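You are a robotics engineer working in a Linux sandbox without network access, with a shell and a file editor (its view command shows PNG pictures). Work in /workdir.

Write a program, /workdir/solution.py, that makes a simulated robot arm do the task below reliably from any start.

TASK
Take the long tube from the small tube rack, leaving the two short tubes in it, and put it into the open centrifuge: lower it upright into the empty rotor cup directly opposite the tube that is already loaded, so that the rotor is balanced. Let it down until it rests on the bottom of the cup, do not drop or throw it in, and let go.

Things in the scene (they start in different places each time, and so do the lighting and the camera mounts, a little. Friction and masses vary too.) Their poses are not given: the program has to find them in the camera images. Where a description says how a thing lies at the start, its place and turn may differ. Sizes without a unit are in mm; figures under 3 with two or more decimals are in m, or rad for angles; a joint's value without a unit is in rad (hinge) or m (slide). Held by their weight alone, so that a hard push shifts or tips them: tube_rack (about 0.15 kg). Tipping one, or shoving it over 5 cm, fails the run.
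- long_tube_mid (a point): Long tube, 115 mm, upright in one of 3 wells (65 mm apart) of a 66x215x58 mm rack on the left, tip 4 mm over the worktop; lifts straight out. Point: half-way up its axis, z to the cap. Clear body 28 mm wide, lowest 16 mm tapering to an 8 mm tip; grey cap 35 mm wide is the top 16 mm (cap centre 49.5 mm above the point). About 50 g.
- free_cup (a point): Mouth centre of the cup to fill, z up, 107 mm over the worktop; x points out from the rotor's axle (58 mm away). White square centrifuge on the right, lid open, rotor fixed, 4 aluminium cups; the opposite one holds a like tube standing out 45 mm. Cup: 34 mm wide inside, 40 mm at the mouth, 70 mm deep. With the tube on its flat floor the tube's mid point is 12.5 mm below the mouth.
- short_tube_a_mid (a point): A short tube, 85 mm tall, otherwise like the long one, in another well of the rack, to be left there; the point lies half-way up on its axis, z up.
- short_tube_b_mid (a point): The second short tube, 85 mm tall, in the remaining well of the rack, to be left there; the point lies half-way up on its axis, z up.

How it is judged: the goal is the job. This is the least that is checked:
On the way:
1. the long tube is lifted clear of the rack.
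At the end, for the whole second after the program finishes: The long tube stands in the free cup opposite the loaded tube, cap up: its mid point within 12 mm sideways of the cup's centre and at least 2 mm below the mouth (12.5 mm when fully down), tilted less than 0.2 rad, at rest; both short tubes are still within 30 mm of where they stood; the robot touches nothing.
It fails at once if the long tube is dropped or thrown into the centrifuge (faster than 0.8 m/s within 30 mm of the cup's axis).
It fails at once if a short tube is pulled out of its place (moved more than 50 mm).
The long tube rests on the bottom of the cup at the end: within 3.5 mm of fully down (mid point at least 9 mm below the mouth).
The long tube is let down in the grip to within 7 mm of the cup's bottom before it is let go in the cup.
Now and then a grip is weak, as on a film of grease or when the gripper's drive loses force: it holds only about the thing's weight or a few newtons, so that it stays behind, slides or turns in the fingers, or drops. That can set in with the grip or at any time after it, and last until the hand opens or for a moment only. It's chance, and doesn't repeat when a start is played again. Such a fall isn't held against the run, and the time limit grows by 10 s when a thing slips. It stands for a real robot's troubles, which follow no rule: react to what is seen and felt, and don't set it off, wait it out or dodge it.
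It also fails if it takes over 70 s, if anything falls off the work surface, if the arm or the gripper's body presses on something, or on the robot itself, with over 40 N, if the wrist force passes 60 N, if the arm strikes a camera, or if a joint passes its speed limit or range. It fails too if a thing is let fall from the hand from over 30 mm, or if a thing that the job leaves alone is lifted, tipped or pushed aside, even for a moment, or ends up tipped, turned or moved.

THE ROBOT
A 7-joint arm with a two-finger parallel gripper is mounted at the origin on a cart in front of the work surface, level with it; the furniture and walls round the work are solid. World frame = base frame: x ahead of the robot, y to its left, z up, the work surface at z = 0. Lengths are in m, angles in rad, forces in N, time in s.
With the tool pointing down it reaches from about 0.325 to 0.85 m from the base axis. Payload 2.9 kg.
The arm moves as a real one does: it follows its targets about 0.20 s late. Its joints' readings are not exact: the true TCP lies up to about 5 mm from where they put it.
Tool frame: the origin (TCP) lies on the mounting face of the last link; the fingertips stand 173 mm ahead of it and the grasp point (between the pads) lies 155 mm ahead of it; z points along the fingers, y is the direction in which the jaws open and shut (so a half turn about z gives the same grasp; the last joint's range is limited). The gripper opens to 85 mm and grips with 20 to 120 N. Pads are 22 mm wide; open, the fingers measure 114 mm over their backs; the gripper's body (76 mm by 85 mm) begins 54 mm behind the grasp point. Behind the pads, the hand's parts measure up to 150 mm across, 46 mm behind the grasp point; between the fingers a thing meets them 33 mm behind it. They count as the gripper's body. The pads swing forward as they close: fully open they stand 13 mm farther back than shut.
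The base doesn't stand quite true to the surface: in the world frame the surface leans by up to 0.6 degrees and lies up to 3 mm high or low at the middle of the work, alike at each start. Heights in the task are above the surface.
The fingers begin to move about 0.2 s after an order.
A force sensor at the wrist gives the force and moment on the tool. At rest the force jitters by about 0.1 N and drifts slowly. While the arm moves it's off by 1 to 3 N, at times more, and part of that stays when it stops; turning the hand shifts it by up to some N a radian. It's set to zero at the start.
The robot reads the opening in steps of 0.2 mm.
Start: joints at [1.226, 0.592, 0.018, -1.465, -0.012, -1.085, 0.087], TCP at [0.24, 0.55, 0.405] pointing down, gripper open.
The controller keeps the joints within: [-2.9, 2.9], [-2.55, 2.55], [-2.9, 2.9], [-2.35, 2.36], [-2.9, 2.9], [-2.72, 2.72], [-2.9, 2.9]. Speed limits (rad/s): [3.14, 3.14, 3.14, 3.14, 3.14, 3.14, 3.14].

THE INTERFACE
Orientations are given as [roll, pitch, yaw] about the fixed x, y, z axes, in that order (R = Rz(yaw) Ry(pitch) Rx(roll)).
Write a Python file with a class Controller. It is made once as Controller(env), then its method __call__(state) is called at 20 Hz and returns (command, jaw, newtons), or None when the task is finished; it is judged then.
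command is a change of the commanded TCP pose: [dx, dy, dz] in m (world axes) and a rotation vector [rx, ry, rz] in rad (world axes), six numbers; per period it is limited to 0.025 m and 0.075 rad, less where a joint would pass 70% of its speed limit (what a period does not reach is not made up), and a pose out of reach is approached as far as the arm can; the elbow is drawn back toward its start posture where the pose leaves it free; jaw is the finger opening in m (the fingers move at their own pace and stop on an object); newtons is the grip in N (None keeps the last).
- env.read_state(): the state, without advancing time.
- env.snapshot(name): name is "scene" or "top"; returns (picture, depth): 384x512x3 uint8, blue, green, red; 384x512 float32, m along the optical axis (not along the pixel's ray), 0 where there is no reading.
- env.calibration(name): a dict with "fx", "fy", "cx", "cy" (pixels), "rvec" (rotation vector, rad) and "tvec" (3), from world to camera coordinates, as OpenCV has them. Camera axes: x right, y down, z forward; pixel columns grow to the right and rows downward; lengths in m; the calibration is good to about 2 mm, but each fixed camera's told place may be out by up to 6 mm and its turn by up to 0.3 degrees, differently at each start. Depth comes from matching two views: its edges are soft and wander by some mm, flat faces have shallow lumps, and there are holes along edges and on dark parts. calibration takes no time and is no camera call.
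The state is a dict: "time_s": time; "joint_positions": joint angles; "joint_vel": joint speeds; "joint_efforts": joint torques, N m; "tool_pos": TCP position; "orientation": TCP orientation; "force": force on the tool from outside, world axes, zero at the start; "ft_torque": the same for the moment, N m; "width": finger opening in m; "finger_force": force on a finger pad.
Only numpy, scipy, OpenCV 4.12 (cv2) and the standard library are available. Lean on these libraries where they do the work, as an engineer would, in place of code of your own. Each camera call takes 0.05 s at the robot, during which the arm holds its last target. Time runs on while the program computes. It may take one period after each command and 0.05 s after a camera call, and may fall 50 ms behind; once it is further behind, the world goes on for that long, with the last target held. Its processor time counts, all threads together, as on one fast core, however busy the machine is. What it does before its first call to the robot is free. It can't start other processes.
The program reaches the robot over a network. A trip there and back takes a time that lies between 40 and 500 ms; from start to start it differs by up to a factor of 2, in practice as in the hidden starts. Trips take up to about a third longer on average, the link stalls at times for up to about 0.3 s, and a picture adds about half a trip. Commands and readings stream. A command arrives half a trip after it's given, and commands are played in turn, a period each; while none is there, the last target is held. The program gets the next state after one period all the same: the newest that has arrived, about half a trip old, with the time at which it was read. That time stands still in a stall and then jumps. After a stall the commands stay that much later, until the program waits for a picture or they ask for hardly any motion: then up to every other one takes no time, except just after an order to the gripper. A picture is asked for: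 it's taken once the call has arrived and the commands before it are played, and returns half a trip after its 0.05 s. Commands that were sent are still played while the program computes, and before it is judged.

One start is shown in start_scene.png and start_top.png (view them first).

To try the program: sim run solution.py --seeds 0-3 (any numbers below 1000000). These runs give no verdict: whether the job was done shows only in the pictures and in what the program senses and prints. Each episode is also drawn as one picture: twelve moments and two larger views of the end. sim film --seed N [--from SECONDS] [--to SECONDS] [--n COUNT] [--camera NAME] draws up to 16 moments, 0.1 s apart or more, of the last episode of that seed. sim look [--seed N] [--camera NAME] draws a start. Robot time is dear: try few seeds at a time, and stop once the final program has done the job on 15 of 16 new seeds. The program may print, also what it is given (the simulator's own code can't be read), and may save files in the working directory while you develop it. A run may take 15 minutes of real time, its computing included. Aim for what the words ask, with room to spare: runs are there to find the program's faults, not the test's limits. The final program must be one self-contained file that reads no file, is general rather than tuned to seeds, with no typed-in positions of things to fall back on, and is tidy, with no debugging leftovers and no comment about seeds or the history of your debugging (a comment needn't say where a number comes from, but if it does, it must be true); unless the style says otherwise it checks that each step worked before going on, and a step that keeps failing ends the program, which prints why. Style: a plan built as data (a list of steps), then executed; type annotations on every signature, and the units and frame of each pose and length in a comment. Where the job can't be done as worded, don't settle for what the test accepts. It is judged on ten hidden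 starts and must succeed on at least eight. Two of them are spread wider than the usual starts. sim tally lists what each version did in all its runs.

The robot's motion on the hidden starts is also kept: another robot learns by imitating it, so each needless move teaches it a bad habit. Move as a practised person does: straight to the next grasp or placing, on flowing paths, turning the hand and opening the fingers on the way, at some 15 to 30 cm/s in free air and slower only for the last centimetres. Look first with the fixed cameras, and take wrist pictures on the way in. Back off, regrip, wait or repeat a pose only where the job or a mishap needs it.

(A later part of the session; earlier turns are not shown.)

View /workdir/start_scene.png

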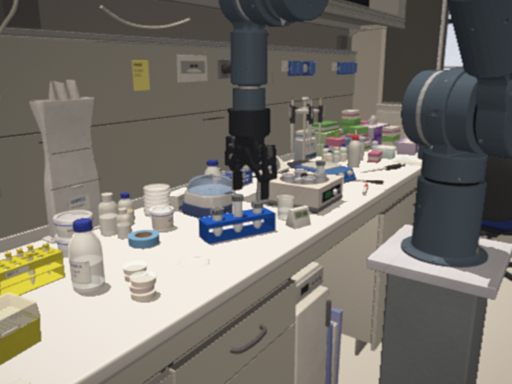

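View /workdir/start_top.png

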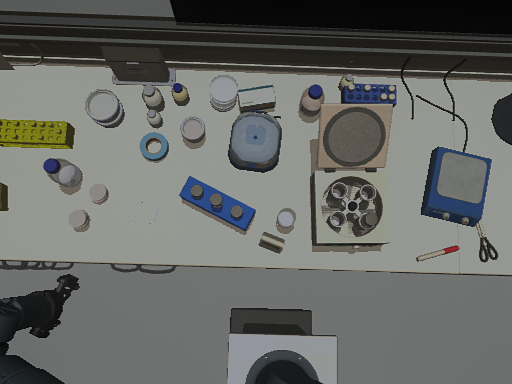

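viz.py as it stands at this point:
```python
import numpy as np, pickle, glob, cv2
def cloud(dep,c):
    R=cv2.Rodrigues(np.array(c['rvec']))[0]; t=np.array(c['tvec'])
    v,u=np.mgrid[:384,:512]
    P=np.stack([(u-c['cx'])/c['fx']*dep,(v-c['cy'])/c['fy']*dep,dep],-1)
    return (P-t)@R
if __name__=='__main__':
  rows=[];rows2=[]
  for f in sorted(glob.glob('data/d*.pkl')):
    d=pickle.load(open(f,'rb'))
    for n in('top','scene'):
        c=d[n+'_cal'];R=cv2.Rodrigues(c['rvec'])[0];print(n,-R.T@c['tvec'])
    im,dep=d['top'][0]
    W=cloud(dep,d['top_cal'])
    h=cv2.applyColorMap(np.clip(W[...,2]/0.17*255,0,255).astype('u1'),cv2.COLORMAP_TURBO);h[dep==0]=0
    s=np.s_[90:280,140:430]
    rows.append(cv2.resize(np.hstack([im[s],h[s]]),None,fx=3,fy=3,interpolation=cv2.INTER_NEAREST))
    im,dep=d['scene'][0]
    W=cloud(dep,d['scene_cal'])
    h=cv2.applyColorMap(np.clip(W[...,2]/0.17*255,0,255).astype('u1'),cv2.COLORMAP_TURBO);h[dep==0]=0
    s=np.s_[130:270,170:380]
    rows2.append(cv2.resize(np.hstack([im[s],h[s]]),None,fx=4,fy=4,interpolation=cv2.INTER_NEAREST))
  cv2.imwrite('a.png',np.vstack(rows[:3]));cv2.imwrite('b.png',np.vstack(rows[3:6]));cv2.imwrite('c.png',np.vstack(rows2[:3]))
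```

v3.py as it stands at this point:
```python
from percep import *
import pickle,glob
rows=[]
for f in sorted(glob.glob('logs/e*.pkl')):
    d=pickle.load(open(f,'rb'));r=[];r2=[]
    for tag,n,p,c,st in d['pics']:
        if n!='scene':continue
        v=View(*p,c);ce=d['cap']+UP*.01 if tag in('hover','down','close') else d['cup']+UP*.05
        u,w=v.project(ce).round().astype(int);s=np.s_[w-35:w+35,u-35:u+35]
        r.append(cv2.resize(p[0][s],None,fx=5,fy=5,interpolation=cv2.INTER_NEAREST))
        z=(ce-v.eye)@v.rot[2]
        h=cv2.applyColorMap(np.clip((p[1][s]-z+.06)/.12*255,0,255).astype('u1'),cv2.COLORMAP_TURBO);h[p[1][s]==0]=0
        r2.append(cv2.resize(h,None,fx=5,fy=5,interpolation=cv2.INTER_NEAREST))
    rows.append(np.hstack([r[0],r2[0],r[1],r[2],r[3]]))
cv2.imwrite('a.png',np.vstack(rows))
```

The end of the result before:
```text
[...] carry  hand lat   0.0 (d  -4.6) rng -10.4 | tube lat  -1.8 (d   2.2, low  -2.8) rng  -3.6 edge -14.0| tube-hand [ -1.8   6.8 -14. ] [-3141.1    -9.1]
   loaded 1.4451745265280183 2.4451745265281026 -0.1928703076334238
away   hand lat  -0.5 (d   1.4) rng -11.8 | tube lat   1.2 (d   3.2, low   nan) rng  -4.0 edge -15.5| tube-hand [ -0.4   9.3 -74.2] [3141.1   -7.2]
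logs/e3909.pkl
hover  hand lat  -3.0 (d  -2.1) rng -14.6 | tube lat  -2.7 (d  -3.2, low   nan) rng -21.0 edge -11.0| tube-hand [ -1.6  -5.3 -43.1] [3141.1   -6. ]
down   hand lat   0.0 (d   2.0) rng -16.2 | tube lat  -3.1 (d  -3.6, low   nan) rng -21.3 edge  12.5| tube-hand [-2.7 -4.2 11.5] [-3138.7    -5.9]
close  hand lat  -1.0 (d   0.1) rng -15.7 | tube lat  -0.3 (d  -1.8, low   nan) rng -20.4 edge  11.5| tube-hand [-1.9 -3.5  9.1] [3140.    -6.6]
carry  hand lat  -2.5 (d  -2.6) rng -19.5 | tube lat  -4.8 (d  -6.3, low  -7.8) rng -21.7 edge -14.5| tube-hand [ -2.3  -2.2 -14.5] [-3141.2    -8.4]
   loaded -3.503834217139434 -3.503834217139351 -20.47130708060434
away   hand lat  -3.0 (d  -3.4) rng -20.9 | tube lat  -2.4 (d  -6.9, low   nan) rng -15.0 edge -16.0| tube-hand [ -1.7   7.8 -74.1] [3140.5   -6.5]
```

```bash
cd /workdir; cat > solution.py <<'E'
"""Move the long tube from the rack into the rotor cup opposite the loaded tube.

The top camera finds the tube and the cup. The scene camera centres the fingers on the cap and
checks how the tube hangs before it goes in. The wrist sensor finds the bottom of the cup.

Units are m, rad, s and N. Points are in the world frame unless a comment says otherwise, and a
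"height" is measured from the worktop. A hand pose is [x, y, z, yaw, pitch]: the grasp point in
the world frame, the turn about world z, and the lean about the jaw axis (0 points straight down).
"""
from __future__ import annotations

from collections import Counter
from dataclasses import dataclass
from typing import Any, Callable, Iterator

import cv2
import numpy as np
from scipy import ndimage
from scipy.spatial.transform import Rotation

Array = np.ndarray
Motion = Iterator[Array]  # one hand pose per period
UP = np.array([0.0, 0.0, 1.0])

# Sizes of the things, m.
TUBE_LENGTH = 0.115
BODY_RADIUS = 0.014
CAP_RADIUS = 0.0175
CAP_LENGTH = 0.016
ROTOR_RADIUS = 0.058  # axle to cup centre
RIM_RADIUS = 0.0215  # middle of a cup's rim
CAP_TO_TIP = TUBE_LENGTH - CAP_LENGTH / 2  # from the cap's centre

# Heights above the worktop, m.
RACK_TOP = 0.058
RACKED_TOP = 0.119  # top of the long tube in the rack
SEATED_TOP = 0.152  # top of a tube that rests in a cup
CUP_MOUTH = 0.107
CUP_FLOOR = 0.037
HUB_TOP = 0.116

# The robot.
PERIOD = 0.05  # s
ARM_LAG = 0.25  # s
GRASP_POINT = np.array([0.0, 0.0, 0.155])  # m, tool frame
START_POSE = np.array([0.24, 0.55, 0.25, 1.16, 0.0])  # hand pose; out of the top camera's way
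PALM_FACE = 0.013  # m, tool axis to the flat of the palm
MAX_TWIST = 2.55  # rad, yaw less the arm's bearing that the last joint safely allows
GRIP_FORCE = 20.0  # N
OPEN_JAW = 0.070  # m
NARROW_JAW = 0.058  # m

# The motion.
FREE_SPEED = 0.26  # m/s
NEAR_SPEED = 0.12  # m/s
INSERT_SPEED = 0.05  # m/s
TURN_SPEED = 0.9  # rad/s
HOVER = 0.030  # m, tube tip over the cup's mouth before it goes in
PICK_LEAN = np.radians(30)  # rad, lean of the hand when it takes a fallen tube
TOUCH_FORCE = 3.0  # N
BUMP_FORCE = 10.0  # N
MAX_FAILURES = 3  # of any one step


class StepFailed(Exception):
    """A step's check did not pass; the message says why."""


# ---------------------------------------------------------------- geometry

def unit(angle: float) -> Array:
    """Horizontal unit vector at an angle (rad) from world x."""
    return np.array([np.cos(angle), np.sin(angle), 0.0])


def bearing(vector: Array) -> float:
    """Angle (rad) of a vector's horizontal part from world x."""
    return float(np.arctan2(vector[1], vector[0]))


def wrap(angle: float, turn: float = 2 * np.pi) -> float:
    """The angle (rad) brought within half a turn of zero."""
    return (angle + turn / 2) % turn - turn / 2


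def ring(radius: float, count: int = 32) -> Array:
    """Offsets (m) round a horizontal circle."""
    return radius * np.array([unit(a) for a in np.arange(count) * 2 * np.pi / count])


def grid(*axes: Any) -> Array:
    """Every combination of the axes' values, one to a row."""
    return np.stack(np.meshgrid(*axes, indexing="ij"), -1).reshape(-1, len(axes))


def hand_rotation(pose: Array) -> Rotation:
    """Tool frame to world frame for a hand pose."""
    return Rotation.from_euler("xyz", [np.pi, pose[4], pose[3]])


def raised(pose: Array, rise: float) -> Array:
    """The hand pose moved up by rise (m)."""
    return pose + np.array([0.0, 0.0, rise, 0.0, 0.0])


def smooth_path(start: Array, legs: list[tuple[Array, float]], blend: float) -> Array:
    """Hand poses, a period apart, along legs of (pose, m/s) with blend (s) to round each corner."""
    poses = np.array([start] + [pose for pose, _ in legs])
    change = np.diff(poses, axis=0)
    travel = np.linalg.norm(change[:, :3], axis=1) / [speed for _, speed in legs]
    turning = np.linalg.norm(change[:, 3:], axis=1) / TURN_SPEED
    arrival = np.r_[0.0, np.cumsum(np.maximum(np.maximum(travel, turning), 1e-3))]
    half = round(blend / PERIOD)
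    times = np.arange(1 - half, arrival[-1] / PERIOD + half) * PERIOD
    cornered = np.stack([np.interp(times, arrival, column) for column in poses.T], -1)
    window = np.hanning(2 * half + 1)
    return ndimage.convolve1d(cornered, window / window.sum(), axis=0, mode="nearest")[1:]


# ---------------------------------------------------------------- seeing

class View:
    """One picture, with its pixels as world points (m) and as heights (m) above the worktop."""

    def __init__(self, picture: Array, depth: Array, calibration: dict[str, Any]) -> None:
        self.colour = picture.astype(np.float32)
        self.grey = self.colour.mean(-1)
        self.focal = np.array([calibration["fx"], calibration["fy"]])  # pixels
        self.centre = np.array([calibration["cx"], calibration["cy"]])  # pixels
        self.rotation = Rotation.from_rotvec(np.ravel(calibration["rvec"])).as_matrix()
        self.eye = -self.rotation.T @ np.ravel(calibration["tvec"])
        rows, columns = np.indices(depth.shape)
        slopes = (np.dstack([columns, rows]) - self.centre) / self.focal
        rays = np.dstack([slopes, np.ones(depth.shape)]) @ self.rotation
        self.points = self.eye + rays * np.where(depth > 0, depth, np.nan)[..., None]
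        x, y, z = np.moveaxis(self.points, -1, 0)
        self.in_reach = (x > 0.25) & (np.hypot(x, y) < 0.85)
        self.plane = fit_plane(self.points[self.in_reach & (abs(z) < 0.025)][::5])
        self.height = z - self.points[..., :2] @ self.plane[:2] - self.plane[2]

    def at_height(self, place: Array, height: float) -> Array:
        """The point at a height (m) over a place (x, y) of the worktop as this camera sees it."""
        return np.r_[place[:2], self.plane @ np.r_[place[:2], 1.0] + height]

    def sample(self, image: Array, points: Array) -> Array:
        """The image's values where the points (m) appear."""
        local = (points - self.eye) @ self.rotation.T
        pixels = (local[..., :2] / local[..., 2:] * self.focal + self.centre).astype(np.float32)
        values = cv2.remap(image, pixels.reshape(-1, points.shape[-2], 2), None, cv2.INTER_CUBIC,
                           borderMode=cv2.BORDER_REPLICATE)
        return values.reshape(points.shape[:-1] + image.shape[2:])

    def axes(self, point: Array) -> Array:
        """The sight frame at a point, as rows: left in the picture, away from the camera, up."""
        away = unit(bearing(point - self.eye))
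        return np.array([np.cross(UP, away), away, UP])

    def points_in(self, origin: Array, low: tuple[float, ...], high: tuple[float, ...]) -> Array:
        """The points inside a box; both are in m, in the sight frame at origin."""
        local = (self.points - origin) @ self.axes(origin).T
        return local[((local > low) & (local < high)).all(-1)]


def fit_plane(points: Array) -> Array:
    """[a, b, c] of z = a x + b y + c (m) through most of the points."""
    if len(points) < 100:
        raise StepFailed("the camera does not see the worktop")
    terms = np.c_[points[:, :2], np.ones(len(points))]
    keep = np.ones(len(points), bool)
    for _ in range(5):
        plane = np.linalg.lstsq(terms[keep], points[keep, 2], rcond=None)[0]
        miss = points[:, 2] - terms @ plane
        keep = abs(miss) < 2.5 * miss[keep].std()
    return plane


def blobs(mask: Array, least: int, most: int) -> list[Array]:
    """Masks of the connected patches that have between least and most pixels."""
    labels, _ = ndimage.label(mask)
    sizes = np.bincount(labels.ravel())
    return [labels == i for i in np.flatnonzero((sizes >= least) & (sizes <= most)) if i]


def find_caps(top: View, height: float) -> list[Array]:
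    """Centres (m) of the cap-sized discs at a height (m), fitted to their outlines in colour."""
    caps = []
    for blob in blobs(top.in_reach & (top.height > height - 0.014), 40, 400):
        _, radius = cv2.minEnclosingCircle(top.points[blob][:, :2].astype(np.float32))
        if not 0.010 < radius < 0.028 or abs(np.median(top.height[blob]) - height) > 0.009:
            continue
        guess = top.at_height(top.points[blob].mean(0), height)
        colour = np.median(top.sample(top.colour, guess + ring(0.006)), axis=0)
        shifts = np.linspace(-0.007, 0.007, 29)
        centres = guess + grid(shifts, shifts, [0.0])
        edge = np.array([ring(CAP_RADIUS - 0.002, 48), ring(CAP_RADIUS + 0.002, 48)])
        unlike = np.linalg.norm(top.sample(top.colour, centres[:, None, None] + edge) - colour, axis=-1)
        inside, outside = np.minimum(unlike, 40).mean(-1).T
        caps.append(centres[np.argmax(outside - inside)])
    return caps


def find_racked_tube(top: View) -> Array | None:
    """Top centre (m) of the long tube: the tall cap with the blue rack round it."""
    best, best_share = None, 0.4
    for cap in find_caps(top, RACKED_TOP):
        blue, _, red = top.sample(top.colour, top.at_height(cap, RACK_TOP) + ring(0.028)).T
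        share = np.mean(blue > 1.5 * red + 5)
        if share > best_share:
            best, best_share = cap, share
    return best


def fit_rotor(top: View, cap: Array) -> tuple[float, Array]:
    """Fit a rotor to a loaded cap (m): how well its rims show, and the opposite cup's mouth (m)."""
    hubs = top.at_height(cap, HUB_TOP) + ring(ROTOR_RADIUS, 120)
    knob = top.sample(top.grey, hubs[:, None] + np.vstack([ring(0.003, 6), ring(0.009, 12)])).mean(-1)
    collar = top.sample(top.grey, hubs[:, None] + ring(0.017)).mean(-1)
    hub = hubs[np.argmax((collar - knob) / (collar + knob + 10))]
    rotor = np.r_[hub[:2], bearing(hub - cap)]  # axle x, y (m) and the free cup's bearing (rad)
    mouth_z = top.at_height(hub, CUP_MOUTH)[2]
    rims = np.array([ring(RIM_RADIUS + shift) for shift in (-0.0035, 0.0, 0.0035)])
    for step in (0.002, 0.0007, 0.00025):
        shifts = np.arange(-3, 4) * step
        trials = rotor + grid(shifts, shifts, shifts / ROTOR_RADIUS)
        angles = trials[:, 2:] + np.array([-np.pi / 2, 0.0, np.pi / 2])
        cups = np.dstack([trials[:, :1] + ROTOR_RADIUS * np.cos(angles),
                          trials[:, 1:2] + ROTOR_RADIUS * np.sin(angles),
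                          np.full(angles.shape, mouth_z)])
        inside, rim, outside = top.sample(top.grey, cups[:, :, None, None] + rims).mean((1, 3)).T
        contrast = 1 - (inside + outside) / (2 * rim + 1)
        best = np.argmax(contrast)
        rotor = trials[best]
    return float(contrast[best]), cups[best, 1]


def find_free_cup(top: View) -> tuple[Array, Array]:
    """The free cup's mouth centre and the top of the loaded tube (m)."""
    best, best_contrast = None, 0.2
    for cap in find_caps(top, SEATED_TOP):
        contrast, cup = fit_rotor(top, cap)
        if contrast > best_contrast:
            best, best_contrast = (cup, cap), contrast
    if best is None:
        raise StepFailed("no rotor with a loaded tube is in view")
    return best


def find_fallen_tube(top: View, before: View) -> tuple[Array, Array]:
    """Cap centre (m; x, y, height) and cap-to-tip direction of a tube lying where none was."""
    risen = top.in_reach & (top.height - before.height > 0.014) & (top.height < 0.2)
    for blob in blobs(ndimage.binary_opening(ndimage.binary_closing(risen), iterations=2), 150, 900):
        blob &= np.isfinite(top.height)
        points = top.points[blob]
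        middle = points.mean(0)
        along = unit(bearing(np.linalg.svd(points[:, :2] - middle[:2], full_matrices=False)[2][0]))
        run, side = (points - middle) @ along, (points - middle) @ np.cross(UP, along)
        if not 0.075 < np.ptp(run) < 0.14 or np.ptp(side) > 0.055:
            continue
        spine = (abs(side) < 0.006) & (abs(run) < 0.035)
        slope, crest = np.polyfit(run[spine], points[spine, 2], 1)
        axis = (along + slope * UP) / np.hypot(1, slope)
        ridge = np.r_[middle[:2], crest - BODY_RADIUS / 2]
        runs = np.arange(-0.075, 0.0751, 0.001)
        strip = np.outer([-0.005, 0.0, 0.005], np.cross(UP, along))
        shade = top.sample(top.grey, ridge + runs[:, None, None] * axis + strip).mean(1)
        shade = ndimage.uniform_filter1d(shade, round(CAP_LENGTH / 0.001))
        ends = np.flatnonzero(abs(abs(runs) - 0.048) < 0.012)
        cap_run = runs[ends[np.argmin(shade[ends])]]
        cap = ridge + cap_run * axis - UP * BODY_RADIUS / 2
        return cap - UP * top.at_height(cap, 0.0)[2], -np.sign(cap_run) * axis
    raise StepFailed("the long tube is nowhere in view")


def mirror_line(scene: View, origin: Array, bands: list[tuple[Array, Array]], span: float) -> float:
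    """How far (m, within span) left of origin the picture's upright edges pair up best.

    Each band is (half widths, rises over origin), in m, at which edges are looked for.
    """
    pitch = 0.0005  # m
    lefts = np.arange(-0.1, 0.1, pitch)
    trials = np.flatnonzero(abs(lefts) <= span)
    score = np.zeros(len(trials))
    for half_widths, rises in bands:
        points = origin + lefts[:, None] * scene.axes(origin)[0] + rises[:, None, None] * UP
        shade = np.log(np.maximum(scene.sample(scene.colour, points), 0) + 20)
        edges = np.linalg.norm(np.gradient(shade, axis=1), axis=-1)
        reach = np.round(half_widths / pitch).astype(int)
        score += np.sqrt(edges[:, trials[:, None] + reach] * edges[:, trials[:, None] - reach]).sum((0, 2))
    return float(lefts[trials[np.argmax(score)]])


def see_hand(scene: View, grasp_point: Array) -> Array | None:
    """Where (m) the scene camera sees the grasp point of a hand that faces it."""
    left, away, _ = scene.axes(grasp_point)
    outline = [(np.arange(0.02, 0.075, 0.0005), np.arange(0.01, 0.1, 0.002))]
    centre = grasp_point + left * mirror_line(scene, grasp_point, outline, 0.02)
    palm = scene.points_in(centre, (-0.02, -0.05, 0.065), (0.02, 0.02, 0.1))
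    return centre + away * (np.median(palm[:, 1]) + PALM_FACE) if len(palm) > 20 else None


def see_standing_tube(scene: View, cap: Array) -> Array | None:
    """Where (m) the scene camera sees the cap centre of a tube expected at cap (x, y, height)."""
    origin = scene.at_height(cap, cap[2])
    neck = scene.points_in(origin, (-0.028, -0.035, -0.016), (0.028, 0.018, 0.004))
    above = scene.points_in(origin, (-0.012, -0.035, 0.016), (0.012, 0.018, 0.024))
    if len(neck) < 25 or len(above) > 12:
        return None
    left, away, _ = scene.axes(origin)
    middle = np.median(neck[:, 0])
    face = np.median(neck[np.argsort(abs(neck[:, 0] - middle))[:len(neck) // 2], 1])
    centre = origin + left * middle + away * (face + BODY_RADIUS)
    near_edge = np.array([-0.0005, 0.0, 0.0005])
    outline = [(CAP_RADIUS + near_edge, np.arange(-0.007, 0.008, 0.001)),
               (BODY_RADIUS + near_edge, np.arange(-0.04, -0.012, 0.001))]
    return centre + left * mirror_line(scene, centre, outline, 0.005)


def see_hanging_tube(scene: View, cap: Array) -> tuple[Array, float]:
    """For a tube held with its cap near cap (m): its cap-to-tip direction and its tip's height (m)."""
    body = scene.points_in(cap, (-0.035, -0.055, -0.085), (0.035, 0.035, -0.03))
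    if len(body) < 40:
        raise StepFailed("no tube is seen hanging from the fingers")
    slope, offset = np.polyfit(body[:, 2], body[:, 0], 1)
    off_axis = abs(body[:, 0] - slope * body[:, 2] - offset)
    spine = body[off_axis < np.percentile(off_axis, 40)]
    slopes, offsets = np.polyfit(spine[:, 2], spine[:, :2], 1)
    axes = scene.axes(cap)
    upward = np.r_[slopes, 1.0] @ axes
    face = cap + np.r_[offsets, 0.0] @ axes
    # The cap ends where the light body turns dark, going up the tube's face.
    rises = np.arange(-0.05, 0.012, 0.0005)
    strip = np.outer(np.linspace(-0.007, 0.007, 5), axes[0])
    shade = np.log(scene.sample(scene.grey, face + rises[:, None, None] * upward + strip).mean(1) + 10)
    darkening = -ndimage.gaussian_filter1d(shade, 4, order=1)
    edge = face + upward * rises[np.argmax(darkening > 0.6 * darkening.max()) + 2]
    down = -upward / np.linalg.norm(upward)
    return down, edge[2] - scene.at_height(edge, 0.0)[2] - (TUBE_LENGTH - CAP_LENGTH)


def obstacles(top: View) -> Array:
    """What stands on the worktop within reach, as points (m; x, y, height)."""
    seen = top.in_reach & (top.height > 0.02) & (top.height < 0.3)
    return np.c_[top.points[seen][:, :2], top.height[seen]]


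def crowding(points: Array, pose: Array, jaw: float) -> int:
    """How many points (m; x, y, height) lie in or close by the hand at a pose, opened to jaw (m)."""
    x, y, z = hand_rotation(pose).inv().apply(points - pose[:3]).T  # m, tool axes, from the grasp point
    fingers = (abs(x) < 0.016) & (abs(abs(y) - jaw / 2 - 0.009) < 0.012) & (z < 0.02)
    body = (abs(x) < 0.04) & (abs(y) < 0.078) & (z < -0.035)
    return int(np.count_nonzero(fingers | body))


def tallest_between(points: Array, start: Array, end: Array, margin: float) -> float:
    """Greatest height (m) of the points within margin (m) of the line from start to end (x, y)."""
    line, offsets = end[:2] - start[:2], points[:, :2] - start[:2]
    share = np.clip(offsets @ line / max(line @ line, 1e-9), 0, 1)
    close = np.linalg.norm(offsets - share[:, None] * line, axis=1) < margin
    return float(np.percentile(points[close, 2], 99)) if close.any() else 0.0


# ---------------------------------------------------------------- the job

@dataclass(frozen=True)
class Step:
    """One step of the plan. If its check fails, the remedy runs and the plan goes on at resume."""

    name: str
    action: Callable[[], Motion]
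    remedy: Callable[[], Motion]
    resume: str


@dataclass(frozen=True)
class Grasp:
    """How the tube is to be taken."""

    pose: Array  # hand pose with the cap's centre between the pads
    tube_axis: Array  # unit vector from cap to tip, world frame

    @property
    def standing(self) -> bool:
        """Whether the tube stands upright, rather than lies."""
        return bool(self.tube_axis[2] < -0.99)


class Controller:
    """Builds the plan and plays it, one command per period."""

    def __init__(self, env: Any) -> None:
        self.env = env
        self.state = env.read_state()
        self.pose = START_POSE.copy()  # hand pose last commanded
        self.velocity = np.zeros(5)  # change of hand pose per period
        self.rotation = hand_rotation(self.pose)  # commanded, tool frame to world frame
        self.tcp = self.pose[:3] - self.rotation.apply(GRASP_POINT)  # commanded, m
        self.jaw = self.state["width"]  # commanded, m
        self.trip = 0.5  # s, there and back over the network
        self.rest_force = np.zeros(3)  # N, world axes, read at the last stop
        self.first_view: View | None = None
        self.clutter = np.empty((0, 3))  # m; x, y, height
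        self.cup = np.zeros(3)  # m; x, y, height of the free cup's mouth
        self.loaded = np.zeros(3)  # m; x, y, height of the loaded tube's top
        self.grasp = Grasp(self.pose, -UP)
        self.seat = self.pose  # hand pose that should rest the held tube on the cup's floor
        self.doubt = 0.0  # m, how much sooner or later the floor may be met
        plan = [
            Step("survey", self.survey, self.settle, "survey"),
            Step("reach", self.reach, self.find_tube_again, "reach"),
            Step("grip", self.grip, self.find_tube_again, "reach"),
            Step("carry", self.carry, self.find_tube_again, "reach"),
            Step("aim", self.aim, self.back_out, "aim"),
            Step("lower", self.lower, self.back_out, "aim"),
            Step("release", self.release, self.settle, "release"),
            Step("check", self.check, self.find_tube_again, "reach"),
        ]
        self.motion = self.execute(plan)

    def __call__(self, state: dict[str, Any]) -> tuple[Array, float, float] | None:
        self.state = state
        pose = next(self.motion, None)
        if pose is None:
            return None
        rotation = hand_rotation(pose)
        tcp = pose[:3] - rotation.apply(GRASP_POINT)
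        command = np.r_[tcp - self.tcp, (rotation * self.rotation.inv()).as_rotvec()]
        self.velocity, self.pose, self.tcp, self.rotation = pose - self.pose, pose, tcp, rotation
        return command, self.jaw, GRIP_FORCE

    def execute(self, plan: list[Step]) -> Motion:
        """Run the steps in turn, with their remedies; give up on one that keeps failing."""
        names = [step.name for step in plan]
        failures: Counter[str] = Counter()
        index = 0
        while index < len(plan):
            step = plan[index]
            try:
                yield from step.action()
                index += 1
                continue
            except TubeLost as lost:
                reason, remedy, resume = lost, self.find_tube_again, "reach"
            except StepFailed as failure:
                reason, remedy, resume = failure, step.remedy, step.resume
            print(f"{self.state['time_s']:.1f} s: '{step.name}' failed: {reason}")
            failures[step.name] += 1
            yield from self.brake()
            try:
                if failures[step.name] >= MAX_FAILURES:
                    raise StepFailed(f"'{step.name}' failed {MAX_FAILURES} times")
                yield from remedy()
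            except StepFailed as failure:
                print(f"Giving up: {failure}.")
                return
            index = names.index(resume)
        print(f"{self.state['time_s']:.1f} s: the long tube stands in the cup opposite the loaded one.")

    # ------------------------------------------------------------ moving and sensing

    def glide(self, legs: list[tuple[Array, float]], blend: float = 0.3,
              watch: Callable[[], None] | None = None) -> Motion:
        """Flow through legs of (hand pose, m/s), calling watch in each period."""
        for pose in smooth_path(self.pose, legs, blend):
            if watch:
                watch()
            yield pose

    def brake(self) -> Motion:
        """Come to a stop without a jolt."""
        velocity = self.velocity
        for share in (0.75, 0.5, 0.25, 0.0):
            yield self.pose + share * velocity

    def settle(self) -> Motion:
        """Let the arm catch up with its target."""
        for _ in range(round(ARM_LAG / PERIOD)):
            yield self.pose

    def wait_for(self, done: Callable[[], bool], complaint: str) -> Motion:
        """Hold still until the readings show done."""
        for _ in range(round(2.5 / PERIOD)):
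            if done():
                return
            yield self.pose
        raise StepFailed(complaint)

    def read_pose(self) -> Array:
        """The hand pose that the joints last reported."""
        rotation = Rotation.from_euler("xyz", self.state["orientation"])
        _, pitch, yaw = rotation.as_euler("xyz")
        point = self.state["tool_pos"] + rotation.apply(GRASP_POINT)
        return np.r_[point, self.pose[3] + wrap(yaw - self.pose[3]), pitch]

    def look(self, camera: str) -> View:
        """Take a picture with the arm at rest, and fresh readings with it."""
        picture, depth = self.env.snapshot(camera)
        self.state = self.env.read_state()
        self.rest_force = np.array(self.state["force"])
        return View(picture, depth, self.env.calibration(camera))

    def push(self) -> Array:
        """Force on the hand since the last stop (N, world axes)."""
        return self.state["force"] - self.rest_force

    def watch_tube(self) -> None:
        """Raise the alarm if the fingers have closed on nothing."""
        if self.state["width"] < 1.5 * BODY_RADIUS:
            raise TubeLost("the tube slipped out of the fingers")

    def watch_bump(self) -> None:
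        """Raise the alarm if the hand comes down on something."""
        if self.push()[2] > BUMP_FORCE:
            raise StepFailed("the hand came down on something")

    def is_gripping(self) -> bool:
        """Whether the fingers have stopped on something, or shut."""
        return self.state["finger_force"] > GRIP_FORCE / 2 or self.state["width"] < BODY_RADIUS

    def is_open(self) -> bool:
        """Whether the fingers are well off the cap."""
        return self.state["width"] > 2 * CAP_RADIUS + 0.006

    # ------------------------------------------------------------ choosing grasps

    def grasp_standing(self, place: Array, top_height: float) -> Grasp:
        """From above at a place (m; x, y), facing the scene camera as nearly as clutter allows."""
        camera = self.env.calibration("scene")
        eye = -Rotation.from_rotvec(np.ravel(camera["rvec"])).inv().apply(np.ravel(camera["tvec"]))
        cap = np.r_[place[:2], top_height - CAP_LENGTH / 2]
        yaws = bearing(eye - cap) + np.array([0.0, -0.2, 0.2, -0.4, 0.4, -0.6, 0.6])
        poses = [np.r_[cap, min(yaw, bearing(cap) + MAX_TWIST), 0.0] for yaw in yaws]
        crowds = [max(crowding(self.clutter, pose, OPEN_JAW), 2) for pose in poses]
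        return Grasp(poses[int(np.argmin(crowds))], -UP)

    def grasp_lying(self, cap: Array, tube_axis: Array) -> Grasp:
        """Leaning over the cap end (m; x, y, height), so that the hand can stand the tube up."""
        yaw = bearing(cap) + wrap(bearing(tube_axis) - bearing(cap), np.pi)
        sign = -np.sign(unit(yaw) @ tube_axis)
        for lean in (PICK_LEAN, PICK_LEAN / 2):
            pose = np.r_[cap[:2], max(cap[2], 0.026), yaw, sign * lean]
            if crowding(self.clutter, pose, NARROW_JAW) < 8:
                return Grasp(pose, tube_axis)
        raise StepFailed("the fallen tube lies where the fingers cannot get round its cap")

    def seat_pose(self) -> Array:
        """The hand pose that puts the tube, as it has just been gripped, on the cup's floor."""
        taken, axis = self.grasp.pose, self.grasp.tube_axis
        shift = self.pose[:3] - taken[:3]  # m, what the camera and the arm disagree by
        point = np.r_[self.cup[:2], CUP_FLOOR + CAP_TO_TIP] + shift
        if self.grasp.standing:
            return np.r_[point, min(taken[3], bearing(point) + MAX_TWIST), 0.0]
        # A leaning hand stays beside the rotor: clear of the lid and away from the loaded tube.
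        pitch = taken[4] + np.arctan2(axis @ unit(taken[3]), -axis[2])
        yaws = bearing(point) + np.array([-np.pi / 2, np.pi / 2])
        towards_loaded = [np.sign(pitch) * unit(yaw) @ (self.loaded - self.cup) for yaw in yaws]
        return np.r_[point, yaws[np.argmin(towards_loaded)], pitch]

    def hover_pose(self) -> Array:
        """The hand pose that holds the tube's tip just over the cup."""
        return raised(self.seat, CUP_MOUTH - CUP_FLOOR + HOVER)

    # ------------------------------------------------------------ steps

    def survey(self) -> Motion:
        """Find the long tube and the free cup from above."""
        asked = self.state["time_s"]
        top = self.look("top")
        self.trip = float(np.clip(self.state["time_s"] - asked, 0.2, 0.7))
        tube = find_racked_tube(top)
        if tube is None:
            raise StepFailed("no long tube is seen in the rack")
        cup, loaded = find_free_cup(top)
        self.cup, self.loaded = np.r_[cup[:2], CUP_MOUTH], np.r_[loaded[:2], SEATED_TOP]
        self.first_view, self.clutter = top, obstacles(top)
        self.grasp = self.grasp_standing(tube, RACKED_TOP)
        yield from ()

    def reach(self) -> Motion:
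        """Swing over the tube and come down with the fingers on either side of its cap."""
        target = self.grasp.pose
        self.jaw = OPEN_JAW if self.grasp.standing else NARROW_JAW
        tallest = tallest_between(self.clutter, self.pose, target, 0.07)
        over = raised(target, max(0.065, tallest + 0.04 - target[2]))
        yield from self.glide([(over, FREE_SPEED), (target, NEAR_SPEED)], watch=self.watch_bump)
        yield from self.settle()

    def grip(self) -> Motion:
        """Centre the fingers on the cap, as the scene camera sees both, and close them."""
        if self.grasp.standing:
            scene = self.look("scene")
            here = self.read_pose()
            hand, cap = see_hand(scene, here[:3]), see_standing_tube(scene, self.grasp.pose[:3])
            if hand is not None and cap is not None and np.linalg.norm((cap - hand)[:2]) < 0.018:
                centred = np.r_[(here[:3] + cap - hand)[:2], self.grasp.pose[2:]]
                yield from self.glide([(centred, NEAR_SPEED)], blend=0.15)
        self.jaw = 0.0
        yield from self.wait_for(self.is_gripping, "the fingers did not close firmly")
        if not 1.7 * BODY_RADIUS < self.state["width"] < 2 * CAP_RADIUS + 0.006:
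            raise StepFailed(f"the fingers stopped at {self.state['width'] * 1000:.0f} mm, not on the cap")
        self.seat = self.seat_pose()
        self.doubt = 0.003 if self.grasp.standing else 0.012

    def carry(self) -> Motion:
        """Lift the tube straight out and take it over the cup in one arc."""
        hover = self.hover_pose()
        others = self.clutter[np.linalg.norm(self.clutter[:, :2] - self.grasp.pose[:2], axis=1) > 0.03]
        tip_height = max(tallest_between(others, self.pose, hover, 0.035) + 0.035, CUP_MOUTH + 0.045)
        across = raised(hover, tip_height - CUP_MOUTH - HOVER)
        clear = raised(self.pose, across[2] - self.pose[2])
        legs = [(clear, 0.8 * FREE_SPEED), (across, FREE_SPEED), (hover, NEAR_SPEED)]
        yield from self.glide(legs, watch=self.watch_tube)
        yield from self.settle()

    def aim(self) -> Motion:
        """See whether the tube has slid or turned in the fingers, and allow for it."""
        scene = self.look("scene")
        self.watch_tube()
        axis, tip_height = see_hanging_tube(scene, self.read_pose()[:3])
        turned = float(np.arcsin(axis @ unit(self.seat[3])))
        slid = CUP_FLOOR + self.pose[2] - self.seat[2] - tip_height
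        if slid > 0.005:
            print(f"The tube hangs {slid * 1000:.0f} mm lower than it was taken.")
            self.seat, self.doubt = raised(self.seat, slid / 2), self.doubt + slid / 2 + 0.002
        if abs(turned) > 0.12:
            print(f"The tube has turned {turned:.2f} rad in the fingers.")
            self.seat = self.seat + np.array([0.0, 0.0, 0.0, 0.0, turned])
            yield from self.glide([(self.hover_pose(), NEAR_SPEED)], watch=self.watch_tube)

    def lower(self) -> Motion:
        """Let the tube down into the cup, then feel for the floor, giving way to the wall."""
        entering = raised(self.seat, CUP_MOUTH - CUP_FLOOR + 0.005)
        entering[2] = min(entering[2], self.pose[2])
        legs = [(entering, NEAR_SPEED), (raised(self.seat, self.doubt), INSERT_SPEED)]
        for pose in smooth_path(self.pose, legs, 0.2):
            self.watch_tube()
            if self.push()[2] > BUMP_FORCE:
                self.check_depth()
                return
            yield pose
        creep = 0.0015 / (self.trip + ARM_LAG)  # m/s; little is pressed in before the touch is known
        while self.pose[2] > self.seat[2] - self.doubt - 0.005:
            self.watch_tube()
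            push = self.push()
            arrived = self.read_pose()[2] < self.pose[2] + 0.005
            if push[2] > (TOUCH_FORCE if arrived else BUMP_FORCE):
                self.check_depth()
                return
            side = np.linalg.norm(push[:2])
            give = push[:2] / side * min(0.002 * (side - 1.0), 0.004) if side > 1.0 else np.zeros(2)
            yield self.pose + PERIOD * np.r_[give, -creep, 0.0, 0.0]
        print("The floor was not felt at full depth; the tube may be sliding in a weak grip.")

    def check_depth(self) -> None:
        """Raise the alarm if what the tube has met is too high to be the cup's floor."""
        if self.read_pose()[2] - self.seat[2] > (CUP_MOUTH - CUP_FLOOR) / 2:
            self.seat = self.seat + np.r_[np.clip(0.001 * self.push()[:2], -0.005, 0.005), 0.0, 0.0, 0.0]
            raise StepFailed("the tube met something on its way into the cup")

    def release(self) -> Motion:
        """Open the fingers and lift the hand clear."""
        self.jaw = NARROW_JAW
        yield from self.wait_for(self.is_open, "the fingers did not open")
        yield from self.glide([(raised(self.pose, 0.07), 0.7 * FREE_SPEED)])
        yield from self.settle()

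    def check(self) -> Motion:
        """See that the tube stands in the cup at its full depth."""
        if not self.tube_stands(self.look("scene"), self.cup, SEATED_TOP):
            raise StepFailed("the tube is not seen standing in the cup")
        yield from ()

    # ------------------------------------------------------------ remedies

    @staticmethod
    def tube_stands(scene: View, place: Array, top_height: float) -> bool:
        """Whether a tube stands at a place (m; x, y) with its top at a height (m)."""
        return see_standing_tube(scene, np.r_[place[:2], top_height - CAP_LENGTH / 2]) is not None

    def back_out(self) -> Motion:
        """Take the tube back over the cup for another try."""
        yield from self.glide([(self.hover_pose(), NEAR_SPEED)])
        yield from self.settle()

    def find_tube_again(self) -> Motion:
        """Look for the tube where it was and in the cup; failing that, stand aside and search."""
        self.jaw = OPEN_JAW
        last = self.grasp
        rise = max(last.pose[2], SEATED_TOP) + 0.035 - self.pose[2]
        if rise > 0:
            yield from self.glide([(raised(self.pose, rise), NEAR_SPEED)])
        yield from self.settle()
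        scene = self.look("scene")
        if last.standing and self.tube_stands(scene, last.pose, last.pose[2] + CAP_LENGTH / 2):
            return
        if self.tube_stands(scene, self.cup, SEATED_TOP):
            self.grasp = self.grasp_standing(self.cup, SEATED_TOP)
            return
        clear = raised(self.pose, max(START_POSE[2] - self.pose[2], 0.0))
        yield from self.glide([(clear, FREE_SPEED), (START_POSE, FREE_SPEED)])
        yield from self.settle()
        top = self.look("top")
        self.clutter = obstacles(top)
        racked = find_racked_tube(top)
        seated = [cap for cap in find_caps(top, SEATED_TOP)
                  if 0.04 < np.linalg.norm((cap - self.loaded)[:2]) < 2 * ROTOR_RADIUS + 0.015]
        if racked is not None:
            self.grasp = self.grasp_standing(racked, RACKED_TOP)
        elif seated:
            self.grasp = self.grasp_standing(seated[0], SEATED_TOP)
        else:
            self.grasp = self.grasp_lying(*find_fallen_tube(top, self.first_view))
E
python3 - <<'E'
s=open('/workdir/solution.py').read()
s=s.replace('''the message says why."""

''','''the message says why."""


class TubeLost(StepFailed):
    """The tube has left the fingers, whatever the step."""

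''',1)
open('/workdir/solution.py','w').write(s)
E
cat > off.py <<'E'
from solution import *
import pickle,glob,time
np.set_printoptions(precision=1,suppress=True,linewidth=200)
for f in sorted(glob.glob('data/d*.pkl')):
    d=pickle.load(open(f,'rb'));v=View(*d['top'][0],d['top_cal']);print(find_racked_tube(v)*1e3,[(round(fit_rotor(v,c)[0],2),fit_rotor(v,c)[1]*1e3) for c in find_caps(v,SEATED_TOP)])
for f in sorted(glob.glob('logs/e*.pkl')):
    d=pickle.load(open(f,'rb'));print(f)
    for tag,n,p,c,st in d['pics']:
        if n!='scene':continue
        t=time.process_time()
        v=View(*p,c);R=Rotation.from_euler('xyz',st['orientation']);g=st['tool_pos']+R.apply([0,0,.155]);F=v.axes(g)
        if tag in('hover','down'):print(tag,(see_standing_tube(v,np.r_[d['cap'][:2],.111])-see_hand(v,g))@F.T*1e3,see_standing_tube(v,np.r_[d['cup'][:2],.144]),time.process_time()-t)
        if tag=='carry':
            a,h=see_hanging_tube(v,g);print(tag,a@F.T*100,(h-(st['tool_pos'][2]-.2684+.004))*1e3,see_standing_tube(v,np.r_[d['cap'][:2],.111]))
        if tag=='away':print(tag,see_standing_tube(v,np.r_[d['cup'][:2],.144]))
E
python3 off.py
```

```text
[417.1 391.  128.4] [(0.46, array([450.1, -98.4, 113.3]))]
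[499.2 280.7 125.4] [(0.51, array([ 635.9, -209.5,  110.3]))]
[578.8 202.  126.7] [(0.39, array([499.3, -87.6, 113.9]))]
[400.1 186.5 126.9] [(0.42, array([ 542. , -282.2,  114.8]))]
[429.3 289.3 117.6] [(0.48, array([ 458. , -276.8,  103.8]))]
[511.3 424.2 120.1] [(0.36, array([ 529.1, -127.6,  106. ]))]
logs/e1865.pkl
hover [  6.5  -8.5 -27.6] None 0.04929636599999987
down [  5.2 -10.2   2.4] None 0.049342135999999925
carry [ -6.6 -26.1 -96.3] -3.969033552855911 None
away None
logs/e2019.pkl
hover [ -1.3  -6.3 -33.3] None 0.051559598999999956
down [ 0.2 -1.9 -2. ] None 0.05055191800000003
carry [ -3.    4.7 -99.8] -0.12969695771009038 None
away [ 0.5 -0.1  0.1]
logs/e2806.pkl
hover [ -0.5   3.7 -35.5] None 0.04698643300000005
down [ 1.2  5.7 -4.4] None 0.047924364
carry [-10.9   1.4 -99.4] -1.4864161842752799 None
away [ 0.6 -0.2  0.1]
logs/e3909.pkl
hover [ -2.3  -6.9 -36.1] None 0.045859960000000255
down [-3.  -6.  -4.9] None 0.046634521000000095
carry [  0.9   3.2 -99.9] 2.1025517958821185 None
away [ 0.4 -0.1  0.1]
```

```bash
cd /workdir; cat > v5.py <<'E'
from solution import *
import pickle,glob
rows=[]
for f in sorted(glob.glob('logs/e*.pkl')):
    d=pickle.load(open(f,'rb'));r=[]
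    for tag,n,p,c,st in d['pics']:
        if n!='scene' or tag not in('carry','away'):continue
        v=View(*p,c);ce=v.at_height(d['cup'],.144)
        if tag=='away':print(len(v.points_in(ce,(-0.028, -0.035, -0.016), (0.028, 0.018, 0.004))),len(v.points_in(ce,(-0.012, -0.035, 0.016), (0.012, 0.018, 0.024))))
        rng=(v.points-ce)@v.axes(ce)[1]
        h=cv2.applyColorMap(np.clip(np.nan_to_num((rng+.08)/.16*255),0,255).astype('u1'),cv2.COLORMAP_TURBO);h[p[1]==0]=0
        g=np.arange(.1,-.05,-.0004);u=np.arange(.075,-.075,-.0004)
        P=ce+g[:,None,None]*UP+u[None,:,None]*v.axes(ce)[0]
        r+=[v.sample(p[0],P),v.sample(h,P)]
    rows.append(np.hstack(r))
cv2.imwrite('a.png',np.vstack(rows))
E
python3 v5.py
```

View /workdir/a.png

```text
16 0
44 0
30 0
44 0
```

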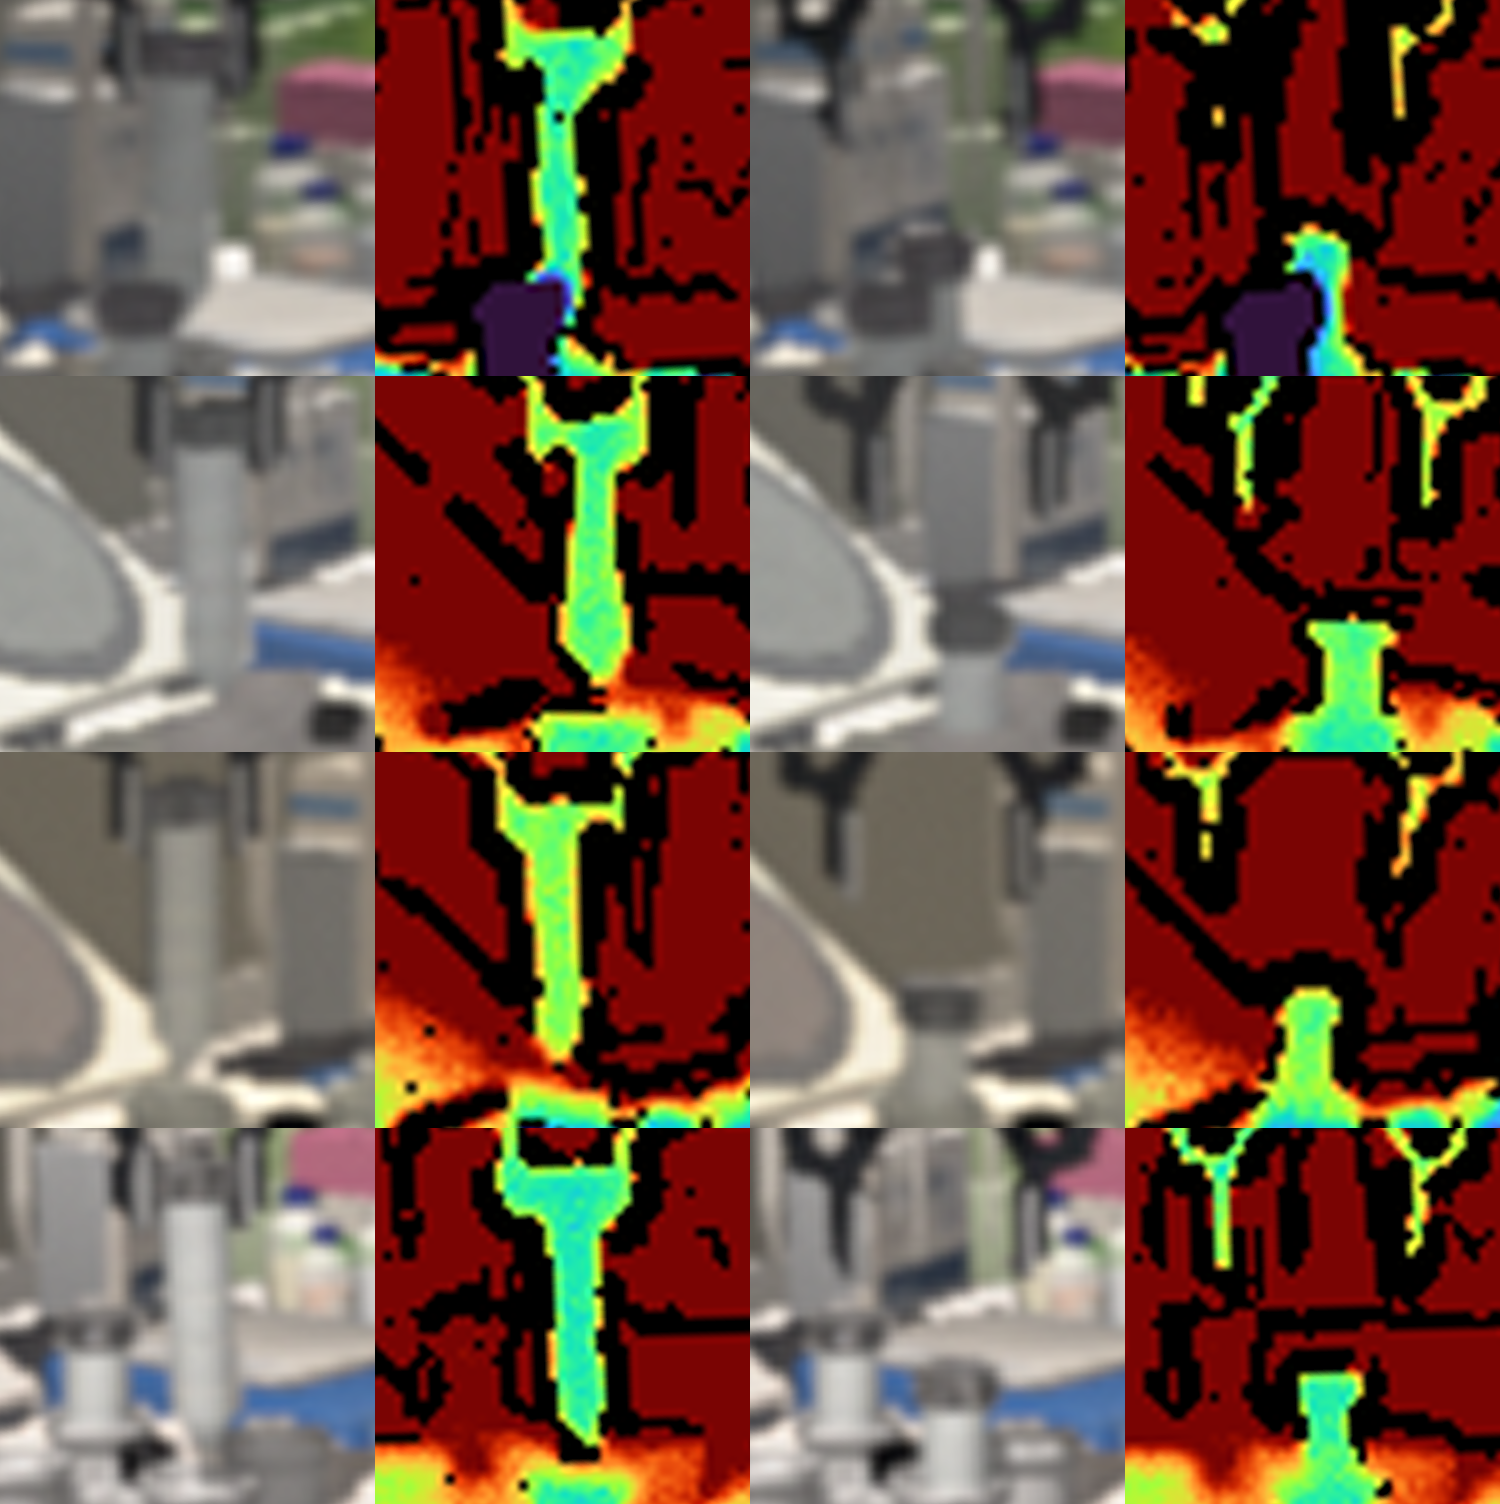

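```bash
cd /workdir; python3 - <<'E'
s=open('solution.py').read()
a=s.index('def see_standing_tube');b=s.index('def obstacles')
s=s[:a]+'''def see_standing_tube(scene: View, cap: Array) -> Array | None:
    """Where (m) the scene camera sees the cap centre of a tube expected at cap (x, y, height)."""
    origin = scene.at_height(cap, cap[2])
    head = scene.points_in(origin, (-0.028, -0.04, -0.014), (0.028, 0.018, 0.006))
    above = scene.points_in(origin, (-0.012, -0.04, 0.016), (0.012, 0.018, 0.024))
    if len(head) < 6 or len(above) > 8:
        return None
    left, away, _ = scene.axes(origin)
    middle = np.median(head[:, 0])
    face = np.median(head[np.argsort(abs(head[:, 0] - middle))[:len(head) // 2], 1])
    centre = origin + left * middle + away * (face + CAP_RADIUS)
    near_edge = np.array([-0.0005, 0.0, 0.0005])
    outline = [(CAP_RADIUS + near_edge, np.arange(-0.007, 0.008, 0.001)),
               (BODY_RADIUS + near_edge, np.arange(-0.04, -0.012, 0.001))]
    return centre + left * mirror_line(scene, centre, outline, 0.005)


def hanging_body(scene: View, grasp_point: Array) -> Array:
    """Points (m, sight frame at the grasp point) on the face of the tube below the fingers."""
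    body = scene.points_in(grasp_point, (-0.03, -0.05, -0.08), (0.03, 0.035, -0.03))
    if len(body) < 15:
        raise StepFailed("no tube is seen hanging from the fingers")
    return body[abs(body[:, 0] - np.median(body[:, 0])) < BODY_RADIUS]


def see_tip_height(scene: View, grasp_point: Array) -> float:
    """Height (m) of the held tube's tip, from where its light body meets its dark cap."""
    axes = scene.axes(grasp_point)
    face = grasp_point + np.median(hanging_body(scene, grasp_point)[:, :2], axis=0) @ axes[:2]
    rises = np.arange(-0.045, 0.008, 0.0005)
    strip = np.outer(np.linspace(-0.006, 0.006, 5), axes[0])
    shade = np.log(scene.sample(scene.grey, face + rises[:, None, None] * UP + strip).mean(1) + 10)
    darkening = -ndimage.gaussian_filter1d(shade, 4, order=1, mode="nearest")
    edges, _ = signal.find_peaks(darkening, height=0.5 * darkening.max())
    rise = rises[edges[0]] if len(edges) else -CAP_LENGTH / 2
    return face[2] + rise - scene.at_height(face, 0.0)[2] - (TUBE_LENGTH - CAP_LENGTH)


def see_hanging_axis(scene: View, grasp_point: Array) -> Array:
    """Cap-to-tip unit vector of the held tube; good to about 0.1 rad."""
    body = hanging_body(scene, grasp_point)
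    upward = np.r_[np.polyfit(body[:, 2], body[:, :2], 1)[0], 1.0] @ scene.axes(grasp_point)
    return -upward / np.linalg.norm(upward)


'''+s[b:]
s=s.replace('from scipy import ndimage\n','from scipy import ndimage, signal\n')
a=s.index('    def aim(');b=s.index('    def lower(')
s=s[:a]+'''    def aim(self) -> Motion:
        """See whether the tube has slid down in the fingers, and if so expect the floor sooner."""
        scene = self.look("scene")
        self.watch_tube()
        slid = CUP_FLOOR + self.pose[2] - self.seat[2] - see_tip_height(scene, self.read_pose()[:3])
        if slid > 0.005:
            print(f"The tube hangs {slid * 1000:.0f} mm lower than it was taken.")
            self.seat, self.doubt = raised(self.seat, slid / 2), self.doubt + slid / 2 + 0.002
        yield from ()

'''+s[b:]
s=s.replace('''        """Take the tube back over the cup for another try."""
        yield from self.glide([(self.hover_pose(), NEAR_SPEED)])
        yield from self.settle()
''','''        """Take the tube back over the cup, and stand it upright if it has turned in the fingers."""
        yield from self.glide([(self.hover_pose(), NEAR_SPEED)])
        yield from self.settle()
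        axis = see_hanging_axis(self.look("scene"), self.read_pose()[:3])
        turned = float(np.arcsin(axis @ unit(self.seat[3])))
        if abs(turned) > 0.1:
            self.seat = self.seat + np.array([0.0, 0.0, 0.0, 0.0, turned])
            yield from self.glide([(self.hover_pose(), NEAR_SPEED)])
            yield from self.settle()
''')
s=s.replace('''                centred = np.r_[(here[:3] + cap - hand)[:2], self.grasp.pose[2:]]
''','''                left, away, _ = scene.axes(cap)
                # Range is seen less well than bearing, so only half of that error is believed.
                nudge = left * (left @ (cap - hand)) + away * (away @ (cap - hand)) / 2
                centred = np.r_[(here[:3] + nudge)[:2], self.grasp.pose[2:]]
''')
s=s.replace('''        if not self.tube_stands(self.look("scene"), self.cup, SEATED_TOP):
''','''        scene = self.look("scene")
        left, away, _ = scene.axes(self.cup) @ (self.loaded - self.cup)
        hidden = away < 0 and abs(left) < 1.5 * CAP_RADIUS
        if not (self.tube_stands(scene, self.cup, SEATED_TOP) or (hidden and self.floor_felt)):
''')
s=s.replace('''may be met
''','''may be met
        self.floor_felt = False
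''',1)
s=s.replace('''            raise StepFailed("the tube met something on its way into the cup")
''','''            raise StepFailed("the tube met something on its way into the cup")
        self.floor_felt = True
''')
s=s.replace('''        entering = raised(self.seat, CUP''','''        self.floor_felt = False
        entering = raised(self.seat, CUP''')
open('solution.py','w').write(s)
E
cat > devtail.py <<'E'

import pickle as _pk, sys as _sys
_Base=Controller
class Controller(_Base):
    def __init__(s,env):
        s.log=[];s.pics=[];s.tag='';s.extra={}
        super().__init__(env)
    def execute(s,plan):
        def tagged(name,f):
            def g():
                s.tag=name;s.extra[name]=(s.state['time_s'],s.pose.copy(),s.seat.copy());yield from f()
            return g
        yield from super().execute([Step(p.name,tagged(p.name,p.action),tagged('remedy',p.remedy),p.resume) for p in plan])
    def look(s,cam):
        p=s.env.snapshot(cam);s.state=s.env.read_state();s.rest_force=np.array(s.state['force'])
        s.pics.append((s.tag,cam,p,s.env.calibration(cam),s.state,s.pose.copy()));return View(*p,s.env.calibration(cam))
    def __call__(s,st):
        r=super().__call__(st)
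        if r is None:
            s.tag='end';s.look('top')
            n=int(s.loaded[0]*1e4)
            _pk.dump(dict(log=s.log,pics=s.pics,cup=s.cup,loaded=s.loaded,grasp=s.grasp.pose,seat=s.seat,extra=s.extra,trip=s.trip),open(f'logs/r{n}.pkl','wb'));print('log',n)
        else: s.log.append((s.tag,st,s.tcp.copy(),s.pose.copy()))
        return r
E
cat > an.py <<'E'
from solution import *
import pickle,sys
np.set_printoptions(precision=1,suppress=True,linewidth=220)
def rack(v):
    b,g,r=np.moveaxis(v.colour,-1,0);out=[]
    return find_caps(v,.089)
for n in sys.argv[1:]:
    d=pickle.load(open(f'logs/r{n}.pkl','rb'));L=d['log'];ex=d['extra']
    gp=lambda st:st['tool_pos']+Rotation.from_euler('xyz',st['orientation']).apply(GRASP_POINT)
    P={p[0]:p for p in d['pics']};V={k:View(*p[2],p[3]) for k,p in P.items()}
    lo=[l for l in L if l[0] in('lower','release')];f0=P['aim'][4]['force'];F=np.array([l[1]['force']-f0 for l in lo])
    k=np.argmax(F[:,2]>3);z=gp(lo[k][1])[2]-d['seat'][2]
    ax=V['aim'].axes(d['cup'])
    sl=CUP_FLOOR+P['aim'][5][2]-ex['aim'][2][2]-see_tip_height(V['aim'],gp(P['aim'][4]))
    a,b=rack(V['survey']),rack(V['end']);mv=[min(np.linalg.norm((x-y)[:2]) for x in a)*1e3 for y in b]
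    j=np.argmax(np.linalg.norm(F[:k+1,:2],axis=1))
    print(n,f"trip {d['trip']:.2f} nudge",(ex['carry'][1][:3]-d['grasp'][:3])@V['grip'].axes(d['grasp'][:3]).T[:,:2]*1e3,f"slid {sl*1e3:.1f} touch z {z*1e3:.1f} peak {F[:,2].max():.0f} side",(F[j]@ax.T)[:2],'give',((ex['release'][1]-d['seat'])[:3]@ax.T)[:2]*1e3,'short moved',np.array(mv),'plane',V['survey'].plane*1e3,V['grip'].plane*1e3,'j7',round(min(l[1]['joint_positions'][6] for l in L),2),'ff',round(min(l[1]['finger_force'] for l in L if l[0] in('carry','lower')),1))
    print('      ',{k:round(v[0],1) for k,v in ex.items()})
E
python3 off.py 2>&1 | grep -E 'down|away' | head -3; cat solution.py devtail.py > dev.py; sim run dev.py --seeds 2-7
```

```text
down [ 5.4 -6.6  2.4] None 0.04853113499999995
seed 2: ran (17.77 s, 0.12 s of it while the program computed)
  peaks (forces smoothed over 0.04 s; joint_speed as a share of its limit): {'wrist_N': 15.88, 'joint_speed': 0.39}
  printed:
    16.0 s: the long tube stands in the cup opposite the loaded one.
    log 5376
seed 3: ran (20.21 s, 0.12 s of it while the program computed)
  peaks (forces smoothed over 0.04 s; joint_speed as a share of its limit): {'wrist_N': 8.08, 'joint_speed': 0.37}
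  printed:
    18.1 s: the long tube stands in the cup opposite the loaded one.
    log 5024
seed 4: ran (20.3 s, 0.13 s of it while the program computed)
  peaks (forces smoothed over 0.04 s; joint_speed as a share of its limit): {'wrist_N': 11.34, 'joint_speed': 0.38}
  printed:
    18.3 s: the long tube stands in the cup opposite the loaded one.
    log 4624
seed 5: ran (17.6 s, 0.12 s of it while the program computed)
  peaks (forces smoothed over 0.04 s; joint_speed as a share of its limit): {'wrist_N': 16.43, 'joint_speed': 0.4}
  printed:
    15.7 s: the long tube stands in the cup opposite the loaded one.
    log 5685
seed 6: ran (23.51 s, 0.11 s of it while the program computed)
  peaks (forces smoothed over 0.04 s; joint_speed as a share of its limit): {'wrist_N': 12.61, 'joint_speed': 0.38}
  printed:
    6.9 s: 'carry' failed: the tube slipped out of the fingers
    21.7 s: the long tube stands in the cup opposite the loaded one.
    log 5464
seed 7: ran (19.45 s, 0.07 s of it while the program computed)
  peaks (forces smoothed over 0.04 s; joint_speed as a share of its limit): {'wrist_N': 13.09, 'joint_speed': 0.31}
  printed:
    17.4 s: the long tube stands in the cup opposite the loaded one.
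    log 4517
seed 2 drawn, picture: /workdir/pics/film_16_2.png
seed 3 drawn, picture: /workdir/pics/film_16_3.png
seed 4 drawn, picture: /workdir/pics/film_16_4.png
seed 5 drawn, picture: /workdir/pics/film_16_5.png
seed 6 drawn, picture: /workdir/pics/film_16_6.png
seed 7 drawn, picture: /workdir/pics/film_16_7.png
6 run
```

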